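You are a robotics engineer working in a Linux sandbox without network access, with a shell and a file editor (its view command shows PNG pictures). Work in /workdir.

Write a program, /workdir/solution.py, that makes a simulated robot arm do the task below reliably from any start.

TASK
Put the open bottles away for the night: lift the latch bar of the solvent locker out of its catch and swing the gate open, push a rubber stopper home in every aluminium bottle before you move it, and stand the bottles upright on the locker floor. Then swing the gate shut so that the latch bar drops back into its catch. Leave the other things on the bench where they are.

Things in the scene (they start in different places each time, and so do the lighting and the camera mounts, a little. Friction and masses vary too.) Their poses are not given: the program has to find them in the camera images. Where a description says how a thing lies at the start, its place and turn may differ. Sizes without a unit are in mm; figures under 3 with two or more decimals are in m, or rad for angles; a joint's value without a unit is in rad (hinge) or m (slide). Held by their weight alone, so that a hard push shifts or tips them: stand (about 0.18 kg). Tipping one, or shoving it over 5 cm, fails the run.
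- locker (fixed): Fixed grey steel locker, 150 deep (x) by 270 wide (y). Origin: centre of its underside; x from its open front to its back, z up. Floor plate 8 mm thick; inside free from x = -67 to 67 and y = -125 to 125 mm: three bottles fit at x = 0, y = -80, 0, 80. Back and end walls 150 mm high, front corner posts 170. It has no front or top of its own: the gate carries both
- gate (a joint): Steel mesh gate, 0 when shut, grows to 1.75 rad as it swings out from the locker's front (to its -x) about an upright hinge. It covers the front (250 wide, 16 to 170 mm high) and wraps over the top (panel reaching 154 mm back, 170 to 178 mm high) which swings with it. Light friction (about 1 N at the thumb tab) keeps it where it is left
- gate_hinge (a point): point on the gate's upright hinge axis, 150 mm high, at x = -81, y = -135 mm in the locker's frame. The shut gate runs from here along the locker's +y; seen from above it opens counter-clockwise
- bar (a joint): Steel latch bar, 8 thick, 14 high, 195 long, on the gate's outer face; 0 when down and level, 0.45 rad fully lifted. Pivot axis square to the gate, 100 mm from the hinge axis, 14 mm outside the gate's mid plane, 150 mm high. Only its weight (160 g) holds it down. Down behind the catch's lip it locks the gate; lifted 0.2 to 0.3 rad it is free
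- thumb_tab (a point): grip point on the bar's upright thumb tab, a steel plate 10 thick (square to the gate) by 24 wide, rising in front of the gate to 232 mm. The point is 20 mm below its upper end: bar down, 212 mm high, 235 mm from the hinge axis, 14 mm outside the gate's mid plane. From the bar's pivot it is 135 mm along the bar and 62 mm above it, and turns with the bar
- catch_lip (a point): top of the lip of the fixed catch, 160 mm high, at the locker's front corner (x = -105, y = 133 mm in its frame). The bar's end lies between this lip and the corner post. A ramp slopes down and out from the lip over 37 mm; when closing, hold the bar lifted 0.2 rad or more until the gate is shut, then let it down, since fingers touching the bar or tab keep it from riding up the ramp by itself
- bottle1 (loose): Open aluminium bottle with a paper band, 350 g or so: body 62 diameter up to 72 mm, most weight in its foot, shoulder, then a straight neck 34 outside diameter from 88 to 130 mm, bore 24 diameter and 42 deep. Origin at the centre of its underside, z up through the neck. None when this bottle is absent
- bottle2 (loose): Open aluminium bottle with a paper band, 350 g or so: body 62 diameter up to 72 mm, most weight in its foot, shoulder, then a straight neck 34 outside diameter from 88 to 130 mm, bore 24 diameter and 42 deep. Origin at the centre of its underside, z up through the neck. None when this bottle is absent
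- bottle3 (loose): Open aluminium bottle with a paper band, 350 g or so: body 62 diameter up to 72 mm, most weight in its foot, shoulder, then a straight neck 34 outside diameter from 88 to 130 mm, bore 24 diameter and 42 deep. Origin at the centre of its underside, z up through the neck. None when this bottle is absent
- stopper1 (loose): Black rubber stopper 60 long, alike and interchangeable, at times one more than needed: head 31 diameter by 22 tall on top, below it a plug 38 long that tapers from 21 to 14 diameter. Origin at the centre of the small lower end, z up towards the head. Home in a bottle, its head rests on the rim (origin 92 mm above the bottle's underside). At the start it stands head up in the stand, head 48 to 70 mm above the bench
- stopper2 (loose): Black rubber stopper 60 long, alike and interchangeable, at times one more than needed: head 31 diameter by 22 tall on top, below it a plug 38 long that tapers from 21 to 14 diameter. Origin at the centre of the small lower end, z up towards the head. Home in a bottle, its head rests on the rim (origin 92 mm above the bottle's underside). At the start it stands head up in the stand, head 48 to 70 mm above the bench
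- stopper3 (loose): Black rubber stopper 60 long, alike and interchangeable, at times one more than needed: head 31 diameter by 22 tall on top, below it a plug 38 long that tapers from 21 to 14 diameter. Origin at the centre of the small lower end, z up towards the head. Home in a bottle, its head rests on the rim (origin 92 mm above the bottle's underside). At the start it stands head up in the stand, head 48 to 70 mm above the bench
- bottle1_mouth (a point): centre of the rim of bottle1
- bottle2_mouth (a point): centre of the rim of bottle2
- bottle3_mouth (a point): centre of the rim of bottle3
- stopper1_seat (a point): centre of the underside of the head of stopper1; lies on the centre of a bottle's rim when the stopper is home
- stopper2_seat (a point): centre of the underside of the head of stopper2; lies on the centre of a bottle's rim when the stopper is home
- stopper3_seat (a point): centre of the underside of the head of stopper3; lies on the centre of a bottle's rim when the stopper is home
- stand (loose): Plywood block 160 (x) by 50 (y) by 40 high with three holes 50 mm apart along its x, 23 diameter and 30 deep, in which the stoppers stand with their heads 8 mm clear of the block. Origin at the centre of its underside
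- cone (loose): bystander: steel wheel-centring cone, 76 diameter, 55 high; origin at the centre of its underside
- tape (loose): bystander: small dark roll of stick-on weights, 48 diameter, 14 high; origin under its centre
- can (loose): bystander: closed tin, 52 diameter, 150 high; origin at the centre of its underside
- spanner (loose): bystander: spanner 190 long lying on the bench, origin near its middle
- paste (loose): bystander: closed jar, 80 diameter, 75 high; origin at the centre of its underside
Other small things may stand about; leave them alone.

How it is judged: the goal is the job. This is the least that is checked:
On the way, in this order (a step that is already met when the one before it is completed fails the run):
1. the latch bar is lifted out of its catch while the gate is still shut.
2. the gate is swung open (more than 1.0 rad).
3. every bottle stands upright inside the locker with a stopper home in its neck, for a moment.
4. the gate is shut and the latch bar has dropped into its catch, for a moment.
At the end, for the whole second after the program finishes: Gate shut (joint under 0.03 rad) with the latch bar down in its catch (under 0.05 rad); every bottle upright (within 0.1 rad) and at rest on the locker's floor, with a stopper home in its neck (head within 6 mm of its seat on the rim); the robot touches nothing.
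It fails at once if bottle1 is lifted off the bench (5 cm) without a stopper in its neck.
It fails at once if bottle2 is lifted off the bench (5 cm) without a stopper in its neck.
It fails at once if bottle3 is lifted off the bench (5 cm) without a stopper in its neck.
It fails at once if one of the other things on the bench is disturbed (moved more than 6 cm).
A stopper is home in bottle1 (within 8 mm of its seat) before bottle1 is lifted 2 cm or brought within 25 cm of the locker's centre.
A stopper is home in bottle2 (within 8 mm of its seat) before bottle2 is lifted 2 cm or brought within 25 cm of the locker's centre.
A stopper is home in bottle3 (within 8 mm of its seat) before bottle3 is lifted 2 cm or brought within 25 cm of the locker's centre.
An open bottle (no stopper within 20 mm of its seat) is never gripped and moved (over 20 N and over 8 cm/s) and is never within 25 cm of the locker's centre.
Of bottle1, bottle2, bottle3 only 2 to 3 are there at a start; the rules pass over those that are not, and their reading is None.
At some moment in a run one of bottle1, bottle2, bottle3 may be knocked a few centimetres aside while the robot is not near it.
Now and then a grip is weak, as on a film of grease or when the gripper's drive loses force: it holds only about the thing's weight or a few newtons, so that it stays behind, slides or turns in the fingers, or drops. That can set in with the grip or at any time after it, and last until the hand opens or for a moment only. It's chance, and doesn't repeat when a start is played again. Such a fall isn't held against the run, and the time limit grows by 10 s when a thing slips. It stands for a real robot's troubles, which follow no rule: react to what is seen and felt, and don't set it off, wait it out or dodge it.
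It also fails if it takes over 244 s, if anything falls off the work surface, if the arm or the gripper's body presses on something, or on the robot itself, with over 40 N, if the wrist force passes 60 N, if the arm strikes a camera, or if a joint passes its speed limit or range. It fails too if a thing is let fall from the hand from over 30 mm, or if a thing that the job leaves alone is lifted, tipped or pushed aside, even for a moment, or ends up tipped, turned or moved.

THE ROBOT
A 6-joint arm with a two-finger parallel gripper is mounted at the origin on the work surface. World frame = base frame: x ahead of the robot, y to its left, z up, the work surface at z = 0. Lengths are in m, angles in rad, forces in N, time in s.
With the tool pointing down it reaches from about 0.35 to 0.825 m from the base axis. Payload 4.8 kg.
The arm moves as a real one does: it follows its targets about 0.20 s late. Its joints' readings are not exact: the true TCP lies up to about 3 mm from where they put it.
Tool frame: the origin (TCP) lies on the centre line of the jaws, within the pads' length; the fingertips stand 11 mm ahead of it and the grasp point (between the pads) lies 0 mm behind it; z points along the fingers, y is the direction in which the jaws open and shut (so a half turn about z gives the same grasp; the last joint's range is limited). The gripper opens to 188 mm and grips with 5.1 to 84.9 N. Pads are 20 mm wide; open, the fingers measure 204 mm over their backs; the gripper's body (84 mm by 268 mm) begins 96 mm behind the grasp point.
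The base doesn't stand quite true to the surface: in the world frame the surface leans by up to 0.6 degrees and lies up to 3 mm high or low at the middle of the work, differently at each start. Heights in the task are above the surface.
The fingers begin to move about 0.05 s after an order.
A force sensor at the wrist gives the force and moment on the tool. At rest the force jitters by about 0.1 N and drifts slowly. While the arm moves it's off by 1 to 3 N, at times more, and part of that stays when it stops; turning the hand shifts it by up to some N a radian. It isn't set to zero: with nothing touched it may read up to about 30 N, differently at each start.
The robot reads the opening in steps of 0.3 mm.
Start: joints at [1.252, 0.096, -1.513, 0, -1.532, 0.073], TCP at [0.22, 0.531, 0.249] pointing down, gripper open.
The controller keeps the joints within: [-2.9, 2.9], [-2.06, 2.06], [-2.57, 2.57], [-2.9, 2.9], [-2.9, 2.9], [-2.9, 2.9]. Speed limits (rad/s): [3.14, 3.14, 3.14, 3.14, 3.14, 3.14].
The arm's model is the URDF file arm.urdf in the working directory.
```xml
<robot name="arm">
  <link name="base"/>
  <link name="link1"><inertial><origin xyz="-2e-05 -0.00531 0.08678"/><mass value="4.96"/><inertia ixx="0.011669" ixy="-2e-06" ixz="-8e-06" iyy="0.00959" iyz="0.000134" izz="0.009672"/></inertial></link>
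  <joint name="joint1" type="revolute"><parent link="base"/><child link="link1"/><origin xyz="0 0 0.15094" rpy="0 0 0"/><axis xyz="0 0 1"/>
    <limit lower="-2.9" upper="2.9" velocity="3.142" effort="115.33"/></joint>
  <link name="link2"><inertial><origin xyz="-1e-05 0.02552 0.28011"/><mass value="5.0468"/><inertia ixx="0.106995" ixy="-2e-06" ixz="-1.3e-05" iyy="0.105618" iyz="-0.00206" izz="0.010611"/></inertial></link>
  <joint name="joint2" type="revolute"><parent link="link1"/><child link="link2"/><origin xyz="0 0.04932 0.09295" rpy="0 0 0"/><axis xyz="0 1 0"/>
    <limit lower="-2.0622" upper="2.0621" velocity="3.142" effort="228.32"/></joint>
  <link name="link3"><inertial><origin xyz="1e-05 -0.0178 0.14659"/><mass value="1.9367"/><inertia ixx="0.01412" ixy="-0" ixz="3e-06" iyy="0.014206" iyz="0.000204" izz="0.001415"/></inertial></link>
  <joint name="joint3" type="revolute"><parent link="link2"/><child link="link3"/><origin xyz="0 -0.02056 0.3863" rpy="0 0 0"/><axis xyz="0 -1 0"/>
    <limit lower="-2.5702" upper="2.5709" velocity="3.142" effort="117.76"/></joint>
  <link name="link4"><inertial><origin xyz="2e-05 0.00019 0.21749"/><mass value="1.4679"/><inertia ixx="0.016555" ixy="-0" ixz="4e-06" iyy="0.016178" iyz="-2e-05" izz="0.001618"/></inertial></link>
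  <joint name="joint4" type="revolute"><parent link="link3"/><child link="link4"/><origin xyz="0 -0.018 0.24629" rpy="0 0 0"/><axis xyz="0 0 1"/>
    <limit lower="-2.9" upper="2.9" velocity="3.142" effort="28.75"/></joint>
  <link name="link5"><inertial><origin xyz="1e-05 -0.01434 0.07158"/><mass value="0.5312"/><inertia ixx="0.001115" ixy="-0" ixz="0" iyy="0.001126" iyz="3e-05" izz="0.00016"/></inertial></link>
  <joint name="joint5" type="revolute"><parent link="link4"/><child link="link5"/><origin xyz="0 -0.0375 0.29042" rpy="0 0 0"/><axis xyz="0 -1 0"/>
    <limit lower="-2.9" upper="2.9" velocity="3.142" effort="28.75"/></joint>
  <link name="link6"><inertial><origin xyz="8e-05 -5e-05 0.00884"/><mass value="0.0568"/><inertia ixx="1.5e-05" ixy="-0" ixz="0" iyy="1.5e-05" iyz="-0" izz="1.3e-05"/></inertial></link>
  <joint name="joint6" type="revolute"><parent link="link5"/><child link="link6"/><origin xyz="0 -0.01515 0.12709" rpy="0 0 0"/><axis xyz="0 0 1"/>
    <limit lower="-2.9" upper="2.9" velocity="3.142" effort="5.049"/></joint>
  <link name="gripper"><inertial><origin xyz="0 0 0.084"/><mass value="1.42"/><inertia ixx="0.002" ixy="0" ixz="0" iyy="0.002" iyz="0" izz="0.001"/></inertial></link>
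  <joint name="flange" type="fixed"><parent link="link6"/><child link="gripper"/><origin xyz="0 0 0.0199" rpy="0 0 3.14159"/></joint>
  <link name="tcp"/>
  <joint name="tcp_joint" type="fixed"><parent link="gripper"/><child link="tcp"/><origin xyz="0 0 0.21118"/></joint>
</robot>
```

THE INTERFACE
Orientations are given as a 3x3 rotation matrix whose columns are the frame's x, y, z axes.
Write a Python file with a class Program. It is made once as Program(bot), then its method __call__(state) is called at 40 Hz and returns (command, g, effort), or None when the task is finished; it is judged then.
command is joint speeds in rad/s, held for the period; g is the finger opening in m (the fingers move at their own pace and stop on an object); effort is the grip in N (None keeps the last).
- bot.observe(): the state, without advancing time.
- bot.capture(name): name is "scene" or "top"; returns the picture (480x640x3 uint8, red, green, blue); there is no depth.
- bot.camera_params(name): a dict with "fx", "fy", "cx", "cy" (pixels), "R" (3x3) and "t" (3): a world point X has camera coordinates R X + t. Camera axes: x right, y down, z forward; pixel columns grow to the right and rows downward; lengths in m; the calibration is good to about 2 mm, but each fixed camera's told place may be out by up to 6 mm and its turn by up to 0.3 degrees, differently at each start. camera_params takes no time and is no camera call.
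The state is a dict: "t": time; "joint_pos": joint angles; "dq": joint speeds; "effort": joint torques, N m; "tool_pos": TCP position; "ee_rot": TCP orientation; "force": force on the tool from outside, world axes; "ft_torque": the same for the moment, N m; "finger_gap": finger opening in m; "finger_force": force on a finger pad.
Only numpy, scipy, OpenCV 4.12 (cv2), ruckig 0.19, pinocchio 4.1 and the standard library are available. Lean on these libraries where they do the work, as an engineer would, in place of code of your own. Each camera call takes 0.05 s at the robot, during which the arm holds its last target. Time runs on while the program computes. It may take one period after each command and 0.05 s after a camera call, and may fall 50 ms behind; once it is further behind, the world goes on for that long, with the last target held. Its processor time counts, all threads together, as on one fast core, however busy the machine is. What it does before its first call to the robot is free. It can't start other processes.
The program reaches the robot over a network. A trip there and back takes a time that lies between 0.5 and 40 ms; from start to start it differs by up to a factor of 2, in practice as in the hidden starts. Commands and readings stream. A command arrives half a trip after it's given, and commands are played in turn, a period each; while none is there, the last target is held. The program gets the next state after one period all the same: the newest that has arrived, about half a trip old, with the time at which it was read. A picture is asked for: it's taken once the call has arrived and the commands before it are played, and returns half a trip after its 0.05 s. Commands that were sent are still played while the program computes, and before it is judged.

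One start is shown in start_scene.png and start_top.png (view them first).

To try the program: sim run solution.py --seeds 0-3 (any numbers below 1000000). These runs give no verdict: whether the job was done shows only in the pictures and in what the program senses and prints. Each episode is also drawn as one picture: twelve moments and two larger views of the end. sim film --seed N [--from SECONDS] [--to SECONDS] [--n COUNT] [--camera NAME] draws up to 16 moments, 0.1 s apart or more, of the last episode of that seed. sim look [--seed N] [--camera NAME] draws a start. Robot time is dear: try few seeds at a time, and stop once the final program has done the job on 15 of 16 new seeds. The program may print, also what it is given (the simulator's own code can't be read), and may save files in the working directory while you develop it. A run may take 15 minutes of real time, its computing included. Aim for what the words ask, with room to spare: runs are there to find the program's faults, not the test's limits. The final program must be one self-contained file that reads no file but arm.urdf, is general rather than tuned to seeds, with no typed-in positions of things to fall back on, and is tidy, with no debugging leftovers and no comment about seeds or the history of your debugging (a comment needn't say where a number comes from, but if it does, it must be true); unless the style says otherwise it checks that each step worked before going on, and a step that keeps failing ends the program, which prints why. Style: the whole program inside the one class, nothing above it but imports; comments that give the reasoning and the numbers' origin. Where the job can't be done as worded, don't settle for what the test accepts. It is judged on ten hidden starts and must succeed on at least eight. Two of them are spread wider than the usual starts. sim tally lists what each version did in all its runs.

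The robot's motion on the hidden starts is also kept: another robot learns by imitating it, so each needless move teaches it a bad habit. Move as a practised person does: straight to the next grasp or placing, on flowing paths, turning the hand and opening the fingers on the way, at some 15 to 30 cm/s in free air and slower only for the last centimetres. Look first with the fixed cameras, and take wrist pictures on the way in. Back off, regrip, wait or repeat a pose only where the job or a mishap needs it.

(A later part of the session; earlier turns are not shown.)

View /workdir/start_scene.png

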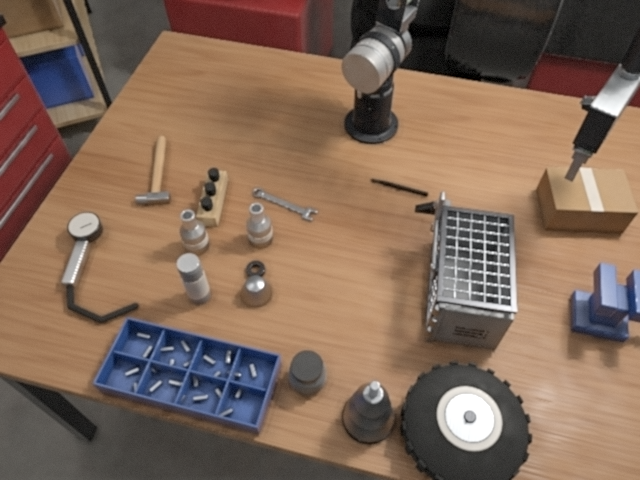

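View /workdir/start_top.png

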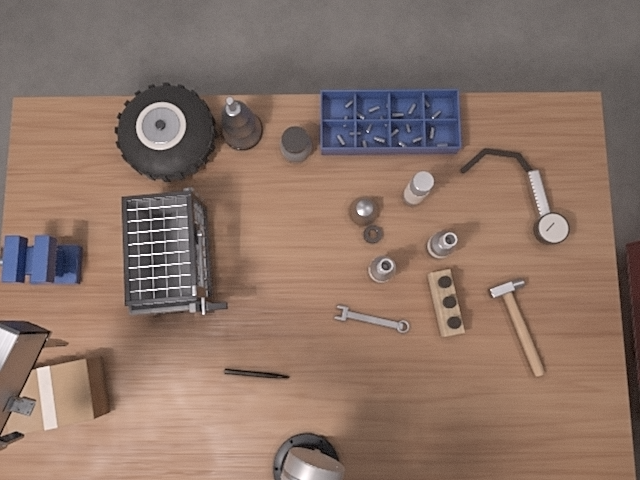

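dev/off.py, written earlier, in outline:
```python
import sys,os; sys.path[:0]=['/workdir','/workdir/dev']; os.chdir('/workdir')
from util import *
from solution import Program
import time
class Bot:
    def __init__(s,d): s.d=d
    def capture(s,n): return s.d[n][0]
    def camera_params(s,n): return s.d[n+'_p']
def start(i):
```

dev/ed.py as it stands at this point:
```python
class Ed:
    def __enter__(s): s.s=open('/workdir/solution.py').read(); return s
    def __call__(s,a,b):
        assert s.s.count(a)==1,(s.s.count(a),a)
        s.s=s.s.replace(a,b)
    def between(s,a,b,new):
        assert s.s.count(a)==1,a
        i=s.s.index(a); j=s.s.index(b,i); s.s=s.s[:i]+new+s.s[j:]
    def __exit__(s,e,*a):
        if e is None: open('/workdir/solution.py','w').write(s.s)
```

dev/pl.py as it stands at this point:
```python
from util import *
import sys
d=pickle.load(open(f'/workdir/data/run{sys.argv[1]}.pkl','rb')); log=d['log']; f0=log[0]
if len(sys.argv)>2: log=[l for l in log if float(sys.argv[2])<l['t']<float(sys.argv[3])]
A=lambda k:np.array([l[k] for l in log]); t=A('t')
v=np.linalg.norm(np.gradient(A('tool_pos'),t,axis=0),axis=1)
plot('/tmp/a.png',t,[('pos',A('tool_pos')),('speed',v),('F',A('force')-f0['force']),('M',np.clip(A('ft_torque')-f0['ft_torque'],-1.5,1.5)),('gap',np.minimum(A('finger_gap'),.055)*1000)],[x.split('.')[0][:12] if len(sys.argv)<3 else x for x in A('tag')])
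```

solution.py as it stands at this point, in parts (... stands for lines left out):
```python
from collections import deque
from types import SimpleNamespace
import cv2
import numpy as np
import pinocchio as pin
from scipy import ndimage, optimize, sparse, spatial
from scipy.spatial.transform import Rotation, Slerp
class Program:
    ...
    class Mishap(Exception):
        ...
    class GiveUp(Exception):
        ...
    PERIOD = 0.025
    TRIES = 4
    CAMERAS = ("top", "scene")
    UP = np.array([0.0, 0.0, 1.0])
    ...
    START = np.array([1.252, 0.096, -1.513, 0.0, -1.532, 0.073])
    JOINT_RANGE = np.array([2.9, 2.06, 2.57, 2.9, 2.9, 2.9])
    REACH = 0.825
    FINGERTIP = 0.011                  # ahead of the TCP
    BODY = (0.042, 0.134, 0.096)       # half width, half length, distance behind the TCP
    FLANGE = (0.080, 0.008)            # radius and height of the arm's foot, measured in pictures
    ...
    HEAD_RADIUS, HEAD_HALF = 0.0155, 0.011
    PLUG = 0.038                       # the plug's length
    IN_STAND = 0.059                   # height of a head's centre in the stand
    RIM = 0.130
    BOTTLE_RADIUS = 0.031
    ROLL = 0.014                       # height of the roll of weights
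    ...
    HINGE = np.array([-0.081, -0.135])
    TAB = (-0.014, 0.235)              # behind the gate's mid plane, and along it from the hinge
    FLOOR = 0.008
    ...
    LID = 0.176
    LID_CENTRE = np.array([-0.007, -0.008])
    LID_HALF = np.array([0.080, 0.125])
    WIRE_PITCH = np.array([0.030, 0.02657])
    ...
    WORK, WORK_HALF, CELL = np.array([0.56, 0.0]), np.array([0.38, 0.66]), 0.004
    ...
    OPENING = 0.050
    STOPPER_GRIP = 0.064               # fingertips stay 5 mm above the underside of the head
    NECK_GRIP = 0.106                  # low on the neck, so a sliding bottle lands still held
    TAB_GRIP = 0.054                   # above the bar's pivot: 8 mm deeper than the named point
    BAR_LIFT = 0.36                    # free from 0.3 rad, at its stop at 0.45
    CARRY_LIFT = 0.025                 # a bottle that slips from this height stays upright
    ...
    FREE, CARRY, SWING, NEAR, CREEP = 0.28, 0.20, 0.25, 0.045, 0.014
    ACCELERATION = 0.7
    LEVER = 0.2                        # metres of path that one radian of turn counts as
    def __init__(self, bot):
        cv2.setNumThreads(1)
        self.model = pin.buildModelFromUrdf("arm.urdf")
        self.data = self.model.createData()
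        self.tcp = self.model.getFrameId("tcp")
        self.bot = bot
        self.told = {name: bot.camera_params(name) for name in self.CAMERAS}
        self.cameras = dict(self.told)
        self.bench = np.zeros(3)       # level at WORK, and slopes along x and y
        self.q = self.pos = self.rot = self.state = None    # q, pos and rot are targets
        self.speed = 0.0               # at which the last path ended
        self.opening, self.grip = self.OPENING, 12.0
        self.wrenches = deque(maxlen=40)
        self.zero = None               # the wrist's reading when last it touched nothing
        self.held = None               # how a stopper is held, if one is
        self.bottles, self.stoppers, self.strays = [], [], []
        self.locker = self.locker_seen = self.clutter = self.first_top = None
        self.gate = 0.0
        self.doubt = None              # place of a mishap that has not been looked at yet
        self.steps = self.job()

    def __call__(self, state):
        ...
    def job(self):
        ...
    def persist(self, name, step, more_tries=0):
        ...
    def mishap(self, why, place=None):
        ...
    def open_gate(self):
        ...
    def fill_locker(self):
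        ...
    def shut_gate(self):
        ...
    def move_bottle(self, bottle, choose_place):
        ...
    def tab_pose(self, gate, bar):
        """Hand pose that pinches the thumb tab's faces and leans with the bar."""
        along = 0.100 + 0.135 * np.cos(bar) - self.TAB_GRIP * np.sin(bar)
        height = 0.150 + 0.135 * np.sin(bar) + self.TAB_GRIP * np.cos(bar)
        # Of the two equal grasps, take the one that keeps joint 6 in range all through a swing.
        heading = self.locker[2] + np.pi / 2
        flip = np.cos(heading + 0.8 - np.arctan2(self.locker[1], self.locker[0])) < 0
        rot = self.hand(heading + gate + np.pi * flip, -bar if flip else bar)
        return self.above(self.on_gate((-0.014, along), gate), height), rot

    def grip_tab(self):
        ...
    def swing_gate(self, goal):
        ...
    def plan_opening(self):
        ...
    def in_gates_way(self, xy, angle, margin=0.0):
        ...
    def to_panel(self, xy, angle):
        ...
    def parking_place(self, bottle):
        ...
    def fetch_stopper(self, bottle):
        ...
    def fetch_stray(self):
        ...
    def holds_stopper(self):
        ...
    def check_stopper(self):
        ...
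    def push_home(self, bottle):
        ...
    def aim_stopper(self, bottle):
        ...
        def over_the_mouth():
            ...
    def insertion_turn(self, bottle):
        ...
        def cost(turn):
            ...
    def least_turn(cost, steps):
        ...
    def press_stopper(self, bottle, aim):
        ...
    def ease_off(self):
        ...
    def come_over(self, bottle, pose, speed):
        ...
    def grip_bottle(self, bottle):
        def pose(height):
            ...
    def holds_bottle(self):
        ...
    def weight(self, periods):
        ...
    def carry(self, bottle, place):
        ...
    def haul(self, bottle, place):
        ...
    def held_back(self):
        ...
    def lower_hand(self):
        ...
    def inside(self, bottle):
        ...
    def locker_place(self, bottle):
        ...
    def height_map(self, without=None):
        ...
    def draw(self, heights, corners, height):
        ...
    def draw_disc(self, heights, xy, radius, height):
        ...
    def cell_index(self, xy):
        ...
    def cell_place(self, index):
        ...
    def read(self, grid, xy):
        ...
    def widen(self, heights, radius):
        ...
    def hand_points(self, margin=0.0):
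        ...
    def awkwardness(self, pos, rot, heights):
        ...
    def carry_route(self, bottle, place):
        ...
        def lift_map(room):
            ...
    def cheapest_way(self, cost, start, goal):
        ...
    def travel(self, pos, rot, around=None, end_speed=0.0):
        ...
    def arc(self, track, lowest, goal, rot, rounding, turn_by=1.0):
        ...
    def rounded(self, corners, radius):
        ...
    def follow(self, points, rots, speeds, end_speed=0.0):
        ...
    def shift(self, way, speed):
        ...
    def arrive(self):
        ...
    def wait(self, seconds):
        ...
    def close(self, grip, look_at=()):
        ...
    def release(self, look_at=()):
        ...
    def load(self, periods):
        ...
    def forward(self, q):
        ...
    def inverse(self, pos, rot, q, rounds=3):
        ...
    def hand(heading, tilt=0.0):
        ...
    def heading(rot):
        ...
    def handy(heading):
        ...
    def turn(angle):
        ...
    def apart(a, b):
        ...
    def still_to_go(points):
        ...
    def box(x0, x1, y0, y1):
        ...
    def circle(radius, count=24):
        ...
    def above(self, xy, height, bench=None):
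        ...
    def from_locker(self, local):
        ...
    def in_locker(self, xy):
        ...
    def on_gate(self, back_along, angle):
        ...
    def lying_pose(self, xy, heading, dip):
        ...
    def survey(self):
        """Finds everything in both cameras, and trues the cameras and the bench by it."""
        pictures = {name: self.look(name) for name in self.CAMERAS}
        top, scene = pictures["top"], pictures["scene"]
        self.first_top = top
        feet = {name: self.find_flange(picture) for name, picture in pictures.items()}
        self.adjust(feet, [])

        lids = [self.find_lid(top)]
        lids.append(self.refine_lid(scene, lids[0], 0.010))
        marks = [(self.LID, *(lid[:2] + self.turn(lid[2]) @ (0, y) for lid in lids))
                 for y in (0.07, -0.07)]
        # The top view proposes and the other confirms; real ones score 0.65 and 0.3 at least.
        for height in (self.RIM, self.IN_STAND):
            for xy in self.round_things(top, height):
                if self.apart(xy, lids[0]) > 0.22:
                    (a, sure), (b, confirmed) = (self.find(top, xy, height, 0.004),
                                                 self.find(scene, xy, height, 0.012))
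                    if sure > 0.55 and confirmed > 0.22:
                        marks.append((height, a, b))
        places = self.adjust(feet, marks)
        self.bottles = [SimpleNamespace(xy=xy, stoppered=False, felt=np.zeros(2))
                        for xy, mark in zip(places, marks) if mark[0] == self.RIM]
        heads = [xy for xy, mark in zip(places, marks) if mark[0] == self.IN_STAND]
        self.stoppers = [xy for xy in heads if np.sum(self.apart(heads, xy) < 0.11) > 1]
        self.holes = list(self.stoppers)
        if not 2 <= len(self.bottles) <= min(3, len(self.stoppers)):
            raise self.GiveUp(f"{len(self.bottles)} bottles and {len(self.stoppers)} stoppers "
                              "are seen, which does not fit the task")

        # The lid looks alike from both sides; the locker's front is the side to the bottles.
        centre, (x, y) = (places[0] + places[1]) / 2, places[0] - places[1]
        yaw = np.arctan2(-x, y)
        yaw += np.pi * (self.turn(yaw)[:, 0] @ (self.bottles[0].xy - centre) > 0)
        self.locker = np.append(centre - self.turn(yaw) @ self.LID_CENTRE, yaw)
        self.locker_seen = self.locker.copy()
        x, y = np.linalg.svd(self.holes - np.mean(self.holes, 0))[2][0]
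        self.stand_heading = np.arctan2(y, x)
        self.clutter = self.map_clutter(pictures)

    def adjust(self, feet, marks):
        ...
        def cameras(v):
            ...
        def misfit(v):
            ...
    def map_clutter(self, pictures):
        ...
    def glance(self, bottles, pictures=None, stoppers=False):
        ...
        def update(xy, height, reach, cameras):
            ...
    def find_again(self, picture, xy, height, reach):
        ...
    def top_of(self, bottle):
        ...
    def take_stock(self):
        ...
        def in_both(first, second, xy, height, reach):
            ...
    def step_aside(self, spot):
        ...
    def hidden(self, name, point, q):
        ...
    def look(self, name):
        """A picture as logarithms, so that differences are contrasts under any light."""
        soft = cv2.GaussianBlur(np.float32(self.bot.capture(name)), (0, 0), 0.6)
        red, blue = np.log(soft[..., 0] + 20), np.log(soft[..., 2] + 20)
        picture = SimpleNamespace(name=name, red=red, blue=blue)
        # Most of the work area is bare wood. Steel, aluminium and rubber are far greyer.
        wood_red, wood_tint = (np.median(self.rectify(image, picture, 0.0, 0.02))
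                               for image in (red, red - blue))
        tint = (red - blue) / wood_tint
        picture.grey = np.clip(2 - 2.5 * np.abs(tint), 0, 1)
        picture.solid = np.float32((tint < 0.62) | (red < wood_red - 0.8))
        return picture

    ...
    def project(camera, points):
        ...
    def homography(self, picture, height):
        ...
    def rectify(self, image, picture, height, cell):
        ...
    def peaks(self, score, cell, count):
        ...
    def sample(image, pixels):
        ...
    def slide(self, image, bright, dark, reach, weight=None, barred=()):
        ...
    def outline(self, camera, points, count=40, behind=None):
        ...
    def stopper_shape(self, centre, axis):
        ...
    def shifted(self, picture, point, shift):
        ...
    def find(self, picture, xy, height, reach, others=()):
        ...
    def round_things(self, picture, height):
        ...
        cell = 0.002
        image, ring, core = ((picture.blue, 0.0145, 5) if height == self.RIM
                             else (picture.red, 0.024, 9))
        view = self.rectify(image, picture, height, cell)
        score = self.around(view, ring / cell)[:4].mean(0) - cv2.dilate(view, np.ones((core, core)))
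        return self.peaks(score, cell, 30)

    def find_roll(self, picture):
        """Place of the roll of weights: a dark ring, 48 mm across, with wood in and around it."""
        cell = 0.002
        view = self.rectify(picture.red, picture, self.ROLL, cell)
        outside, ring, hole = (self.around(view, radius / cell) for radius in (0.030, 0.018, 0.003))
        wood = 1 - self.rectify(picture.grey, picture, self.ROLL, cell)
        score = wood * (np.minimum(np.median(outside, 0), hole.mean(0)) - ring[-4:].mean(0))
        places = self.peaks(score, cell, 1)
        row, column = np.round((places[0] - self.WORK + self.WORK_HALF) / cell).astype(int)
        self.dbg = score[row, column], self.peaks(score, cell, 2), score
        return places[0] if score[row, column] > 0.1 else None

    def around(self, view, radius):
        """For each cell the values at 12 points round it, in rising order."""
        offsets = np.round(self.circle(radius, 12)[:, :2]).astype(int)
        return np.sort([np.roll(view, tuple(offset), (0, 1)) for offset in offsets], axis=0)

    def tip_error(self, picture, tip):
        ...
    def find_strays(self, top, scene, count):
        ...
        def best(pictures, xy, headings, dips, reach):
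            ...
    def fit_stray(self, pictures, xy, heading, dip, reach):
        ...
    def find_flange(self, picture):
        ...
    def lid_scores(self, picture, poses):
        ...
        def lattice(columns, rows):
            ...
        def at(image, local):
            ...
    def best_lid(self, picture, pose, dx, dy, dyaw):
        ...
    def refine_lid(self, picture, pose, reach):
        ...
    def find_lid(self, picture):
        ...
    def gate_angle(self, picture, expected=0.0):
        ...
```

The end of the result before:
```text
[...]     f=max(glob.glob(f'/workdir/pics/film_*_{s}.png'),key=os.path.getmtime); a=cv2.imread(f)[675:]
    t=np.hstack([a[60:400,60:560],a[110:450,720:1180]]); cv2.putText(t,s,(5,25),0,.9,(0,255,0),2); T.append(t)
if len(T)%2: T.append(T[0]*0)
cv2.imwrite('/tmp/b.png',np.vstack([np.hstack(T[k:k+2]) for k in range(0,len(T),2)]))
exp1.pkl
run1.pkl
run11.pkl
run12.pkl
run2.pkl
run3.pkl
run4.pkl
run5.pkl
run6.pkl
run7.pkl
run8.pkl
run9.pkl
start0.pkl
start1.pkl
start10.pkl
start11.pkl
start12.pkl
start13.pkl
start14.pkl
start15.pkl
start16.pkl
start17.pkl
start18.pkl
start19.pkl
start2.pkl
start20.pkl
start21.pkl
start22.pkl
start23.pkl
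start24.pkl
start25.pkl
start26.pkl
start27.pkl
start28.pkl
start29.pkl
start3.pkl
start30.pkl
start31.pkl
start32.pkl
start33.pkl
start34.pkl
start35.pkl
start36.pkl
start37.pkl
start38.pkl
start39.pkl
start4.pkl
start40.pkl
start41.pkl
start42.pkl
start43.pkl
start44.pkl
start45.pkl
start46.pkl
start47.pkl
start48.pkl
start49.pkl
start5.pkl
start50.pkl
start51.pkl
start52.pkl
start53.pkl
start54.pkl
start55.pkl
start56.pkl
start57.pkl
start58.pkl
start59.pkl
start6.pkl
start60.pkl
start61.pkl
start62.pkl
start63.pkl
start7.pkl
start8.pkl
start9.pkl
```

```bash
cd /workdir/dev && cat > roll.py <<'E'
from off import *
T=[]
for i in range(64):
    p=start(i); pic=p.look('top'); cell=.002
    tint=pic.red-pic.blue
    v=p.rectify(tint,pic,p.ROLL,cell); v/=np.median(v)
    outside,ring,hole=(p.around(v,r/cell) for r in (.030,.018,.003))
    score=np.minimum(np.median(outside,0),hole.mean(0)).clip(0,1)-ring[-4:].mean(0)
    pl=p.peaks(score,cell,2); idx=np.round((pl-p.WORK+p.WORK_HALF)/cell).astype(int)
    sc=score[tuple(idx.T)]
    rgb=p.rectify(load(i)['top'][0],pic,p.ROLL,cell); rgb=np.pad(rgb,((30,30),(30,30),(0,0)))
    t=np.hstack([cv2.resize(rgb[a+5:a+55,b+5:b+55],None,fx=2,fy=2) for a,b in idx])
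    cv2.putText(t,'%d %.2f    %.2f'%(i,*sc),(2,12),0,.45,(0,0,255),1); T.append(t)
save('/tmp/a.png',np.vstack([np.hstack(T[k:k+8]) for k in range(0,64,8)]))
E
python3 roll.py
```

View /tmp/a.png

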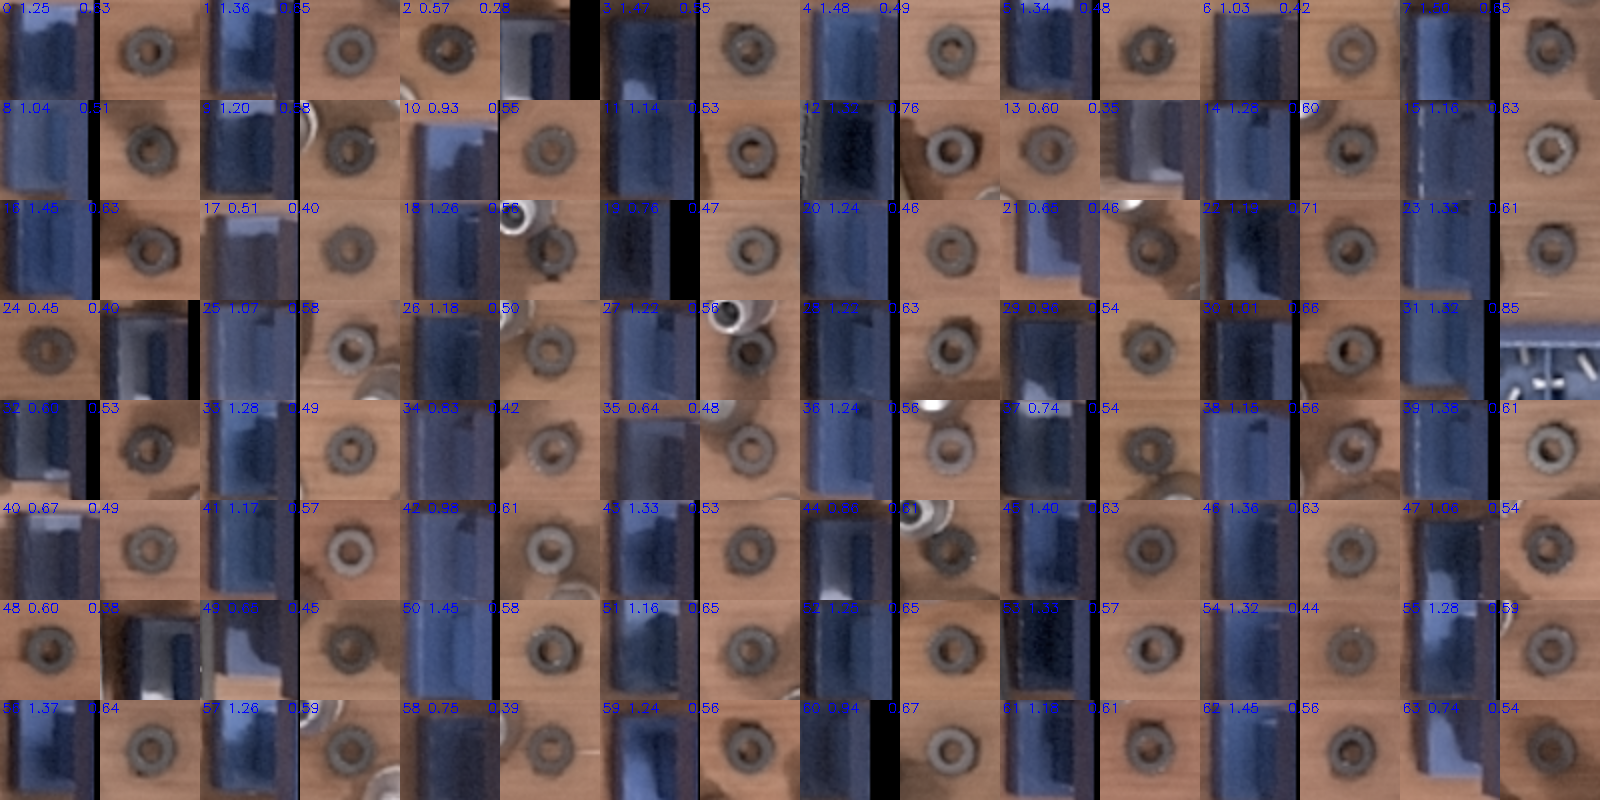

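```bash
cd /workdir/dev && python3 - <<'E'
from ed import Ed
with Ed() as rep:
    rep.between('    def find_roll(self, picture):','    def around(self','''    def find_roll(self, picture):
        """Place of the roll of weights: a grey ring, 48 mm across, with wood in and around it."""
        cell = 0.002
        view = self.rectify(picture.wood, picture, self.ROLL, cell)
        outside, ring, hole = (self.around(view, radius / cell) for radius in (0.030, 0.018, 0.003))
        score = np.minimum(np.median(outside, 0), hole.mean(0)) - ring[-4:].mean(0)
        place = self.peaks(score, cell, 1)[0]
        row, column = np.round((place - self.WORK + self.WORK_HALF) / cell).astype(int)
        self.dbg = score[row, column], self.peaks(score, cell, 2), score
        return place if score[row, column] > 0.25 else None

''')
    rep('''        picture.grey = np.clip(2''','''        picture.wood = np.clip(tint, 0, 1)
        picture.grey = np.clip(2''')
E
cat > roll.py <<'E'
from off import *
T=[]
for i in range(64):
    p=start(i); pic=p.look('top'); cell=.002
    _,pl,score=p.dbg; idx=np.round((pl-p.WORK+p.WORK_HALF)/cell).astype(int)
    sc=score[tuple(idx.T)]
    rgb=p.rectify(load(i)['top'][0],pic,p.ROLL,cell); rgb=np.pad(rgb,((30,30),(30,30),(0,0)))
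    t=np.hstack([cv2.resize(rgb[a+5:a+55,b+5:b+55],None,fx=2,fy=2) for a,b in idx])
    cv2.putText(t,'%d %.2f      %.2f'%(i,*sc),(2,12),0,.45,(0,255,0),1); T.append(t)
save('/tmp/a.png',np.vstack([np.hstack(T[k:k+8]) for k in range(0,64,8)]))
E
python3 roll.py
```

View /tmp/a.png

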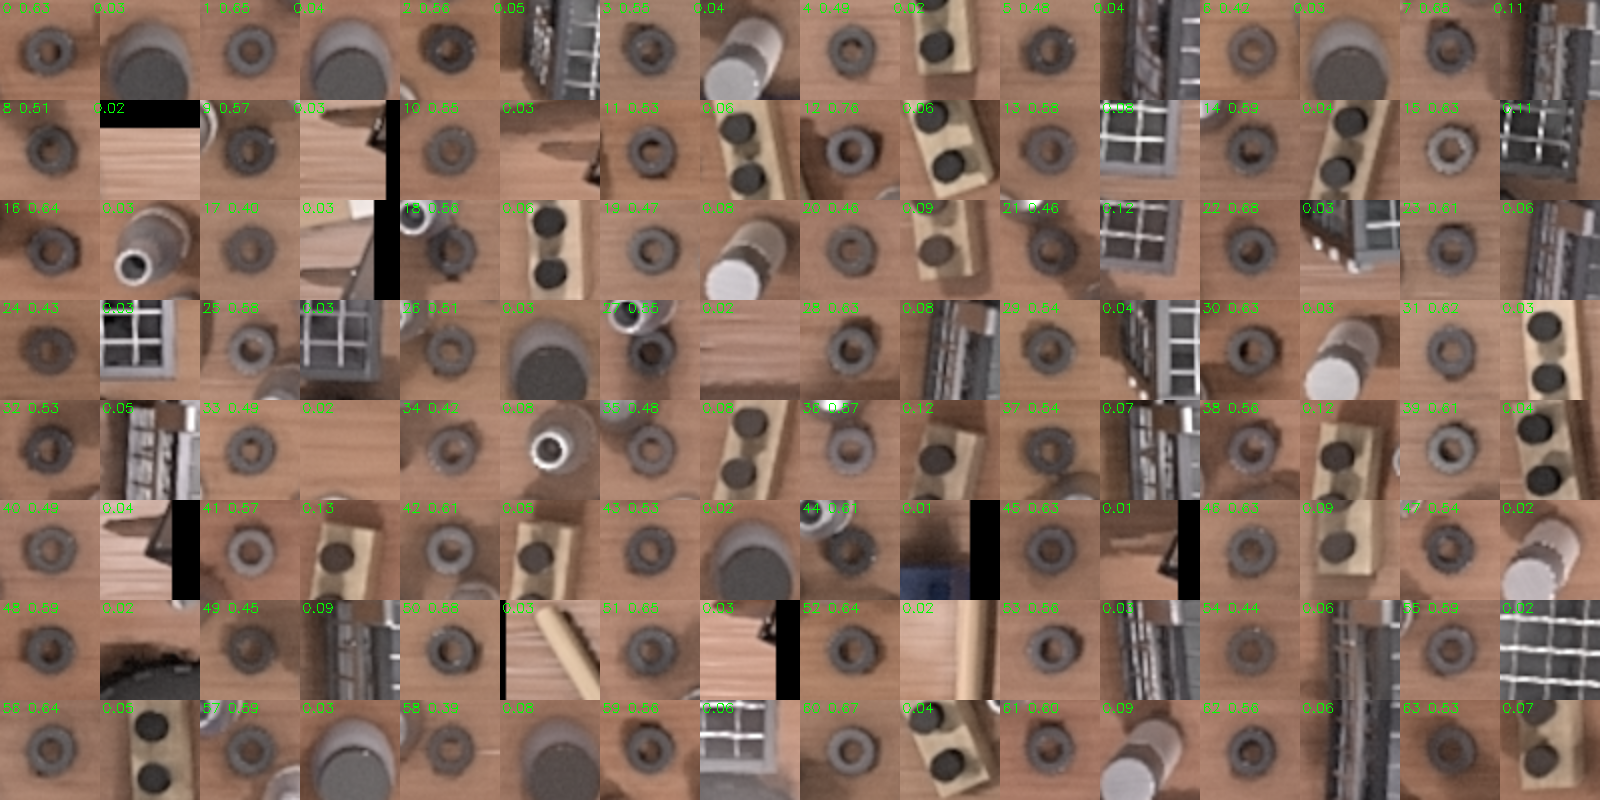

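```bash
cd /workdir/dev && python3 - <<'E'
from ed import Ed
with Ed() as rep:
    rep('''        self.dbg = score[row, column], self.peaks(score, cell, 2), score
        return place if score[row, column] > 0.25 else None
''','''        # In pictures the roll scores 0.39 or more and other things 0.13 at most.
        return place if score[row, column] > 0.25 else None
''')
    rep('''        # The top view proposes and the other confirms; real ones score 0.65 and 0.3 at least.
        for height in (self.RIM, self.IN_STAND):
''','''        # The top view proposes and the other confirms. The lowest scores measured are 0.84
        # and 0.27 for a mouth, 0.56 and 0.41 for a head.
        for height, least in ((self.RIM, (0.68, 0.15)), (self.IN_STAND, (0.45, 0.30))):
''')
    rep('if sure > 0.55 and confirmed > 0.22:','if sure > least[0] and confirmed > least[1]:')
    rep('''        self.stoppers = [xy for xy in heads if np.sum(self.apart(heads, xy) < 0.11) > 1]
''','''        # A real head has a neighbour in the stand, one or two holes on.
        self.stoppers = [xy for xy in heads if np.any(np.minimum(
            *(np.abs(self.apart(heads, xy) - step) for step in (0.05, 0.10))) < 0.008)]
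''')
    rep('''        self.bottles, self.stoppers, self.strays = [], [], []
''','''        self.bottles, self.stoppers, self.strays = [], [], []   # strays lie on the bench
        self.holes, self.stand_heading = [], 0.0                # where stoppers stood at first
''')
    rep('return self.above(self.on_gate((-0.014, along), gate), height), rot','return self.above(self.on_gate((self.TAB[0], along), gate), height), rot')
E
python3 off.py 0 32 >/tmp/o1.txt; python3 off.py 48 64 >>/tmp/o1.txt;  python3 off.py 32 48 >>/tmp/o1.txt; cut -c1-75 /tmp/o1.txt | paste - - 
```

View /tmp/a.png

```text
0 [0.519 0.335 1.451] 2 3 open 1.5 1 t 1.49 gate [np.float64(0.0), np.float	    lifts [0.025, 0.025, 0.055]
1 [0.469 0.399 1.677] 2 3 open 1.5 0 t 1.41 gate [np.float64(0.0), np.float	    lifts [0.029, 0.025]
2 [0.547 0.256 1.472] 3 3 open 1.5 0 t 1.31 gate [np.float64(0.0), np.float	    lifts [0.055, 0.055, 0.055]
3 [0.444 0.391 1.591] 3 3 open 1.5 0 t 1.57 gate [np.float64(0.0), np.float	    lifts [0.029, 0.029, 0.029]
4 [0.521 0.311 1.47 ] 3 3 open 1.67 0 t 1.58 gate [np.float64(0.0), np.floa	    lifts [0.025, 0.042, 0.025]
5 [0.523 0.359 1.52 ] 2 3 open 1.5 0 t 1.4 gate [np.float64(0.0), np.float6	    lifts [0.029, 0.029]
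6 [0.549 0.266 1.545] 3 3 open 1.41 1 t 1.33 gate [np.float64(0.0), np.floa	    lifts [0.029, 0.055, 0.055, 0.055]
7 [0.456 0.424 1.502] 3 3 open 1.5 0 t 1.43 gate [np.float64(0.0), np.float	    lifts [0.042, 0.025, 0.029]
8 [0.532 0.266 1.636] 3 3 open 1.5 1 t 1.57 gate [np.float64(0.0), np.float	    lifts [0.025, 0.025, 0.025, 0.035]
9 [0.523 0.345 1.636] 3 3 open 1.5 0 t 1.67 gate [np.float64(0.0), np.float	    lifts [0.042, 0.025, 0.029]
10 [0.551 0.262 1.486] 3 3 open 1.5 0 t 1.78 gate [np.float64(0.0), np.floa	    lifts [0.025, 0.042, 0.025]
11 [0.451 0.398 1.458] 2 3 open 1.5 0 t 1.54 gate [np.float64(0.0), np.floa	    lifts [0.042, 0.065]
12 [0.444 0.439 1.493] 3 3 open 1.5 0 t 1.77 gate [np.float64(0.0), np.floa	    lifts [0.042, 0.055, 0.045]
13 [0.522 0.349 1.511] 3 3 open 1.5 0 t 1.61 gate [np.float64(0.0), np.floa	    lifts [0.025, 0.029, 0.029]
14 [0.547 0.287 1.664] 3 3 open 1.5 0 t 1.54 gate [np.float64(0.0), np.floa	    lifts [0.029, 0.029, 0.029]
15 [0.529 0.353 1.46 ] 2 3 open 1.5 0 t 1.81 gate [np.float64(0.0), np.floa	    lifts [0.045, 0.025]
16 [0.496 0.365 1.534] 3 3 open 1.5 0 t 1.6 gate [np.float64(0.0), np.float	    lifts [0.035, 0.045, 0.045]
17 [0.528 0.305 1.54 ] 2 3 open 1.5 0 t 1.28 gate [np.float64(0.0), np.floa	    lifts [0.025, 0.029]
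18 [0.522 0.28  1.469] 3 3 open 1.5 1 t 1.68 gate [np.float64(0.0), np.floa	    lifts [0.025, 0.025, 0.055, 0.055]
19 [0.424 0.447 1.47 ] 2 3 open 1.5 0 t 1.7 gate [np.float64(0.0), np.float	    lifts [0.025, 0.025]
20 [0.509 0.388 1.575] 3 3 open 1.5 0 t 1.53 gate [np.float64(0.0), np.floa	    lifts [0.025, 0.029, 0.025]
21 [0.509 0.344 1.468] 3 3 open 1.5 0 t 1.17 gate [np.float64(0.0), np.floa	    lifts [0.055, 0.055, 0.055]
22 [0.434 0.415 1.602] 2 3 open 1.5 0 t 1.13 gate [np.float64(0.0), np.floa	    lifts [0.042, 0.045]
23 [0.534 0.36  1.474] 2 3 open 1.5 0 t 1.2 gate [np.float64(0.0), np.float	    lifts [0.042, 0.025]
24 [0.506 0.295 1.574] 2 3 open 1.5 0 t 1.08 gate [np.float64(0.0), np.floa	    lifts [0.055, 0.055]
25 [0.52  0.274 1.537] 3 3 open 1.5 0 t 1.14 gate [np.float64(0.0), np.floa	    lifts [0.042, 0.042, 0.029]
26 [0.559 0.199 1.621] 2 3 open 1.5 0 t 1.07 gate [np.float64(0.0), np.floa	    lifts [0.055, 0.055]
27 [0.547 0.257 1.531] 3 3 open 1.35 1 t 1.3 gate [np.float64(0.0), np.floa	    lifts [0.042, 0.025, 0.055, 0.055]
28 [0.531 0.384 1.461] 3 3 open 1.5 0 t 1.04 gate [np.float64(0.0), np.floa	    lifts [0.025, 0.029, 0.025]
29 [0.517 0.308 1.574] 2 3 open 1.5 0 t 1.09 gate [np.float64(0.0), np.floa	    lifts [0.055, 0.045]
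30 [0.499 0.41  1.592] 3 3 open 1.5 0 t 1.18 gate [np.float64(0.0), np.floa	    lifts [0.025, 0.029, 0.029]
31 [0.493 0.36  1.563] 3 3 open 1.5 0 t 1.2 gate [np.float64(0.0), np.float	    lifts [0.025, 0.025, 0.029]
48 [0.485 0.403 1.615] 3 3 open 1.5 0 t 1.19 gate [np.float64(0.0), np.floa	    lifts [0.042, 0.055, 0.045]
49 [0.444 0.422 1.6  ] 2 3 open 1.5 0 t 1.13 gate [np.float64(0.0), np.floa	    lifts [0.025, 0.025]
50 [0.546 0.248 1.685] 2 3 open 1.5 0 t 1.11 gate [np.float64(0.0), np.floa	    lifts [0.025, 0.025]
51 [0.516 0.28  1.505] 3 3 open 1.61 0 t 1.15 gate [np.float64(0.0), np.flo	    lifts [0.025, 0.055, 0.042]
52 [0.513 0.352 1.448] 3 3 open 1.5 0 t 1.14 gate [np.float64(0.0), np.floa	    lifts [0.055, 0.055, 0.055]
53 [0.463 0.423 1.678] 2 3 open 1.5 0 t 1.23 gate [np.float64(0.0), np.floa	    lifts [0.042, 0.029]
54 [0.47  0.413 1.587] 3 3 open 1.5 0 t 1.05 gate [np.float64(0.0), np.floa	    lifts [0.042, 0.042, 0.029]
55 [0.559 0.214 1.508] 2 3 open 1.5 0 t 1.16 gate [np.float64(0.0), np.floa	    lifts [0.025, 0.025]
56 [0.5   0.409 1.622] 3 3 open 1.5 0 t 1.11 gate [np.float64(0.0), np.floa	    lifts [0.025, 0.025, 0.029]
57 [0.478 0.349 1.531] 3 3 open 1.5 0 t 1.12 gate [np.float64(0.0), np.floa	    lifts [0.055, 0.055, 0.065]
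58 [0.49  0.393 1.502] 2 3 open 1.5 0 t 1.18 gate [np.float64(0.0), np.floa	    lifts [0.042, 0.025]
59 [0.536 0.302 1.541] 3 3 open 1.55 0 t 1.23 gate [np.float64(0.0), np.flo	    lifts [0.025, 0.029, 0.045]
60 [0.448 0.399 1.689] 3 3 open 1.5 0 t 1.1 gate [np.float64(0.0), np.float	    lifts [0.025, 0.025, 0.055]
61 [0.547 0.271 1.617] 3 3 open 1.5 1 t 1.13 gate [np.float64(0.0), np.floa	    lifts [0.025, 0.025, 0.025, 0.025]
62 [0.482 0.402 1.519] 2 3 open 1.5 0 t 1.13 gate [np.float64(0.0), np.floa	    lifts [0.055, 0.045]
63 [0.542 0.266 1.569] 3 3 open 1.5 1 t 1.29 gate [np.float64(0.0), np.floa	    lifts [0.025, 0.025, 0.035, 0.045]
32 [0.469 0.409 1.528] 2 3 open 1.5 0 t 1.68 gate [np.float64(0.0), np.floa	    lifts [0.025, 0.042]
33 [0.509 0.315 1.508] 3 3 open 1.5 0 t 1.64 gate [np.float64(0.0), np.floa	    lifts [0.055, 0.055, 0.055]
34 [0.554 0.257 1.606] 2 3 open 1.5 0 t 1.62 gate [np.float64(0.0), np.floa	    lifts [0.025, 0.029]
35 [0.473 0.392 1.676] 2 3 open 1.5 0 t 1.51 gate [np.float64(0.0), np.floa	    lifts [0.025, 0.025]
36 [0.547 0.261 1.547] 3 3 open 1.5 0 t 1.72 gate [np.float64(0.0), np.floa	    lifts [0.07, 0.025, 0.025]
37 [0.487 0.4   1.616] 3 3 open 1.5 0 t 1.63 gate [np.float64(0.0), np.floa	    lifts [0.025, 0.029, 0.029]
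38 [0.52  0.273 1.601] 3 3 open 1.47 0 t 1.64 gate [np.float64(0.003), np.f	    lifts [0.055, 0.055, 0.045]
39 [0.516 0.314 1.522] 2 3 open 1.5 0 t 1.64 gate [np.float64(0.0), np.floa	    lifts [0.065, 0.065]
40 [0.523 0.281 1.464] 2 3 open 1.5 1 t 1.73 gate [np.float64(0.0), np.floa	    lifts [0.025, 0.025, 0.055]
41 [0.552 0.26  1.65 ] 3 3 open 1.5 1 t 1.75 gate [np.float64(0.0), np.floa	    lifts [0.025, 0.025, 0.025, 0.025]
42 [0.543 0.229 1.616] 3 3 open 1.5 0 t 1.71 gate [np.float64(0.0), np.floa	    lifts [0.042, 0.025, 0.029]
43 [0.534 0.309 1.656] 3 3 open 1.5 1 t 1.69 gate [np.float64(0.003), np.fl	    lifts [0.025, 0.025, 0.025, 0.029]
44 [0.556 0.201 1.681] 3 3 open 1.49 1 t 1.6 gate [np.float64(0.0), np.floa	    lifts [0.042, 0.025, 0.029, 0.029]
45 [0.471 0.387 1.648] 2 3 open 1.5 0 t 1.81 gate [np.float64(0.0), np.floa	    lifts [0.042, 0.025]
46 [0.537 0.291 1.597] 3 3 open 1.5 0 t 1.61 gate [np.float64(0.0), np.floa	    lifts [0.025, 0.025, 0.025]
47 [0.533 0.278 1.477] 2 3 open 1.5 0 t 1.67 gate [np.float64(0.0), np.floa	    lifts [0.042, 0.025]
```

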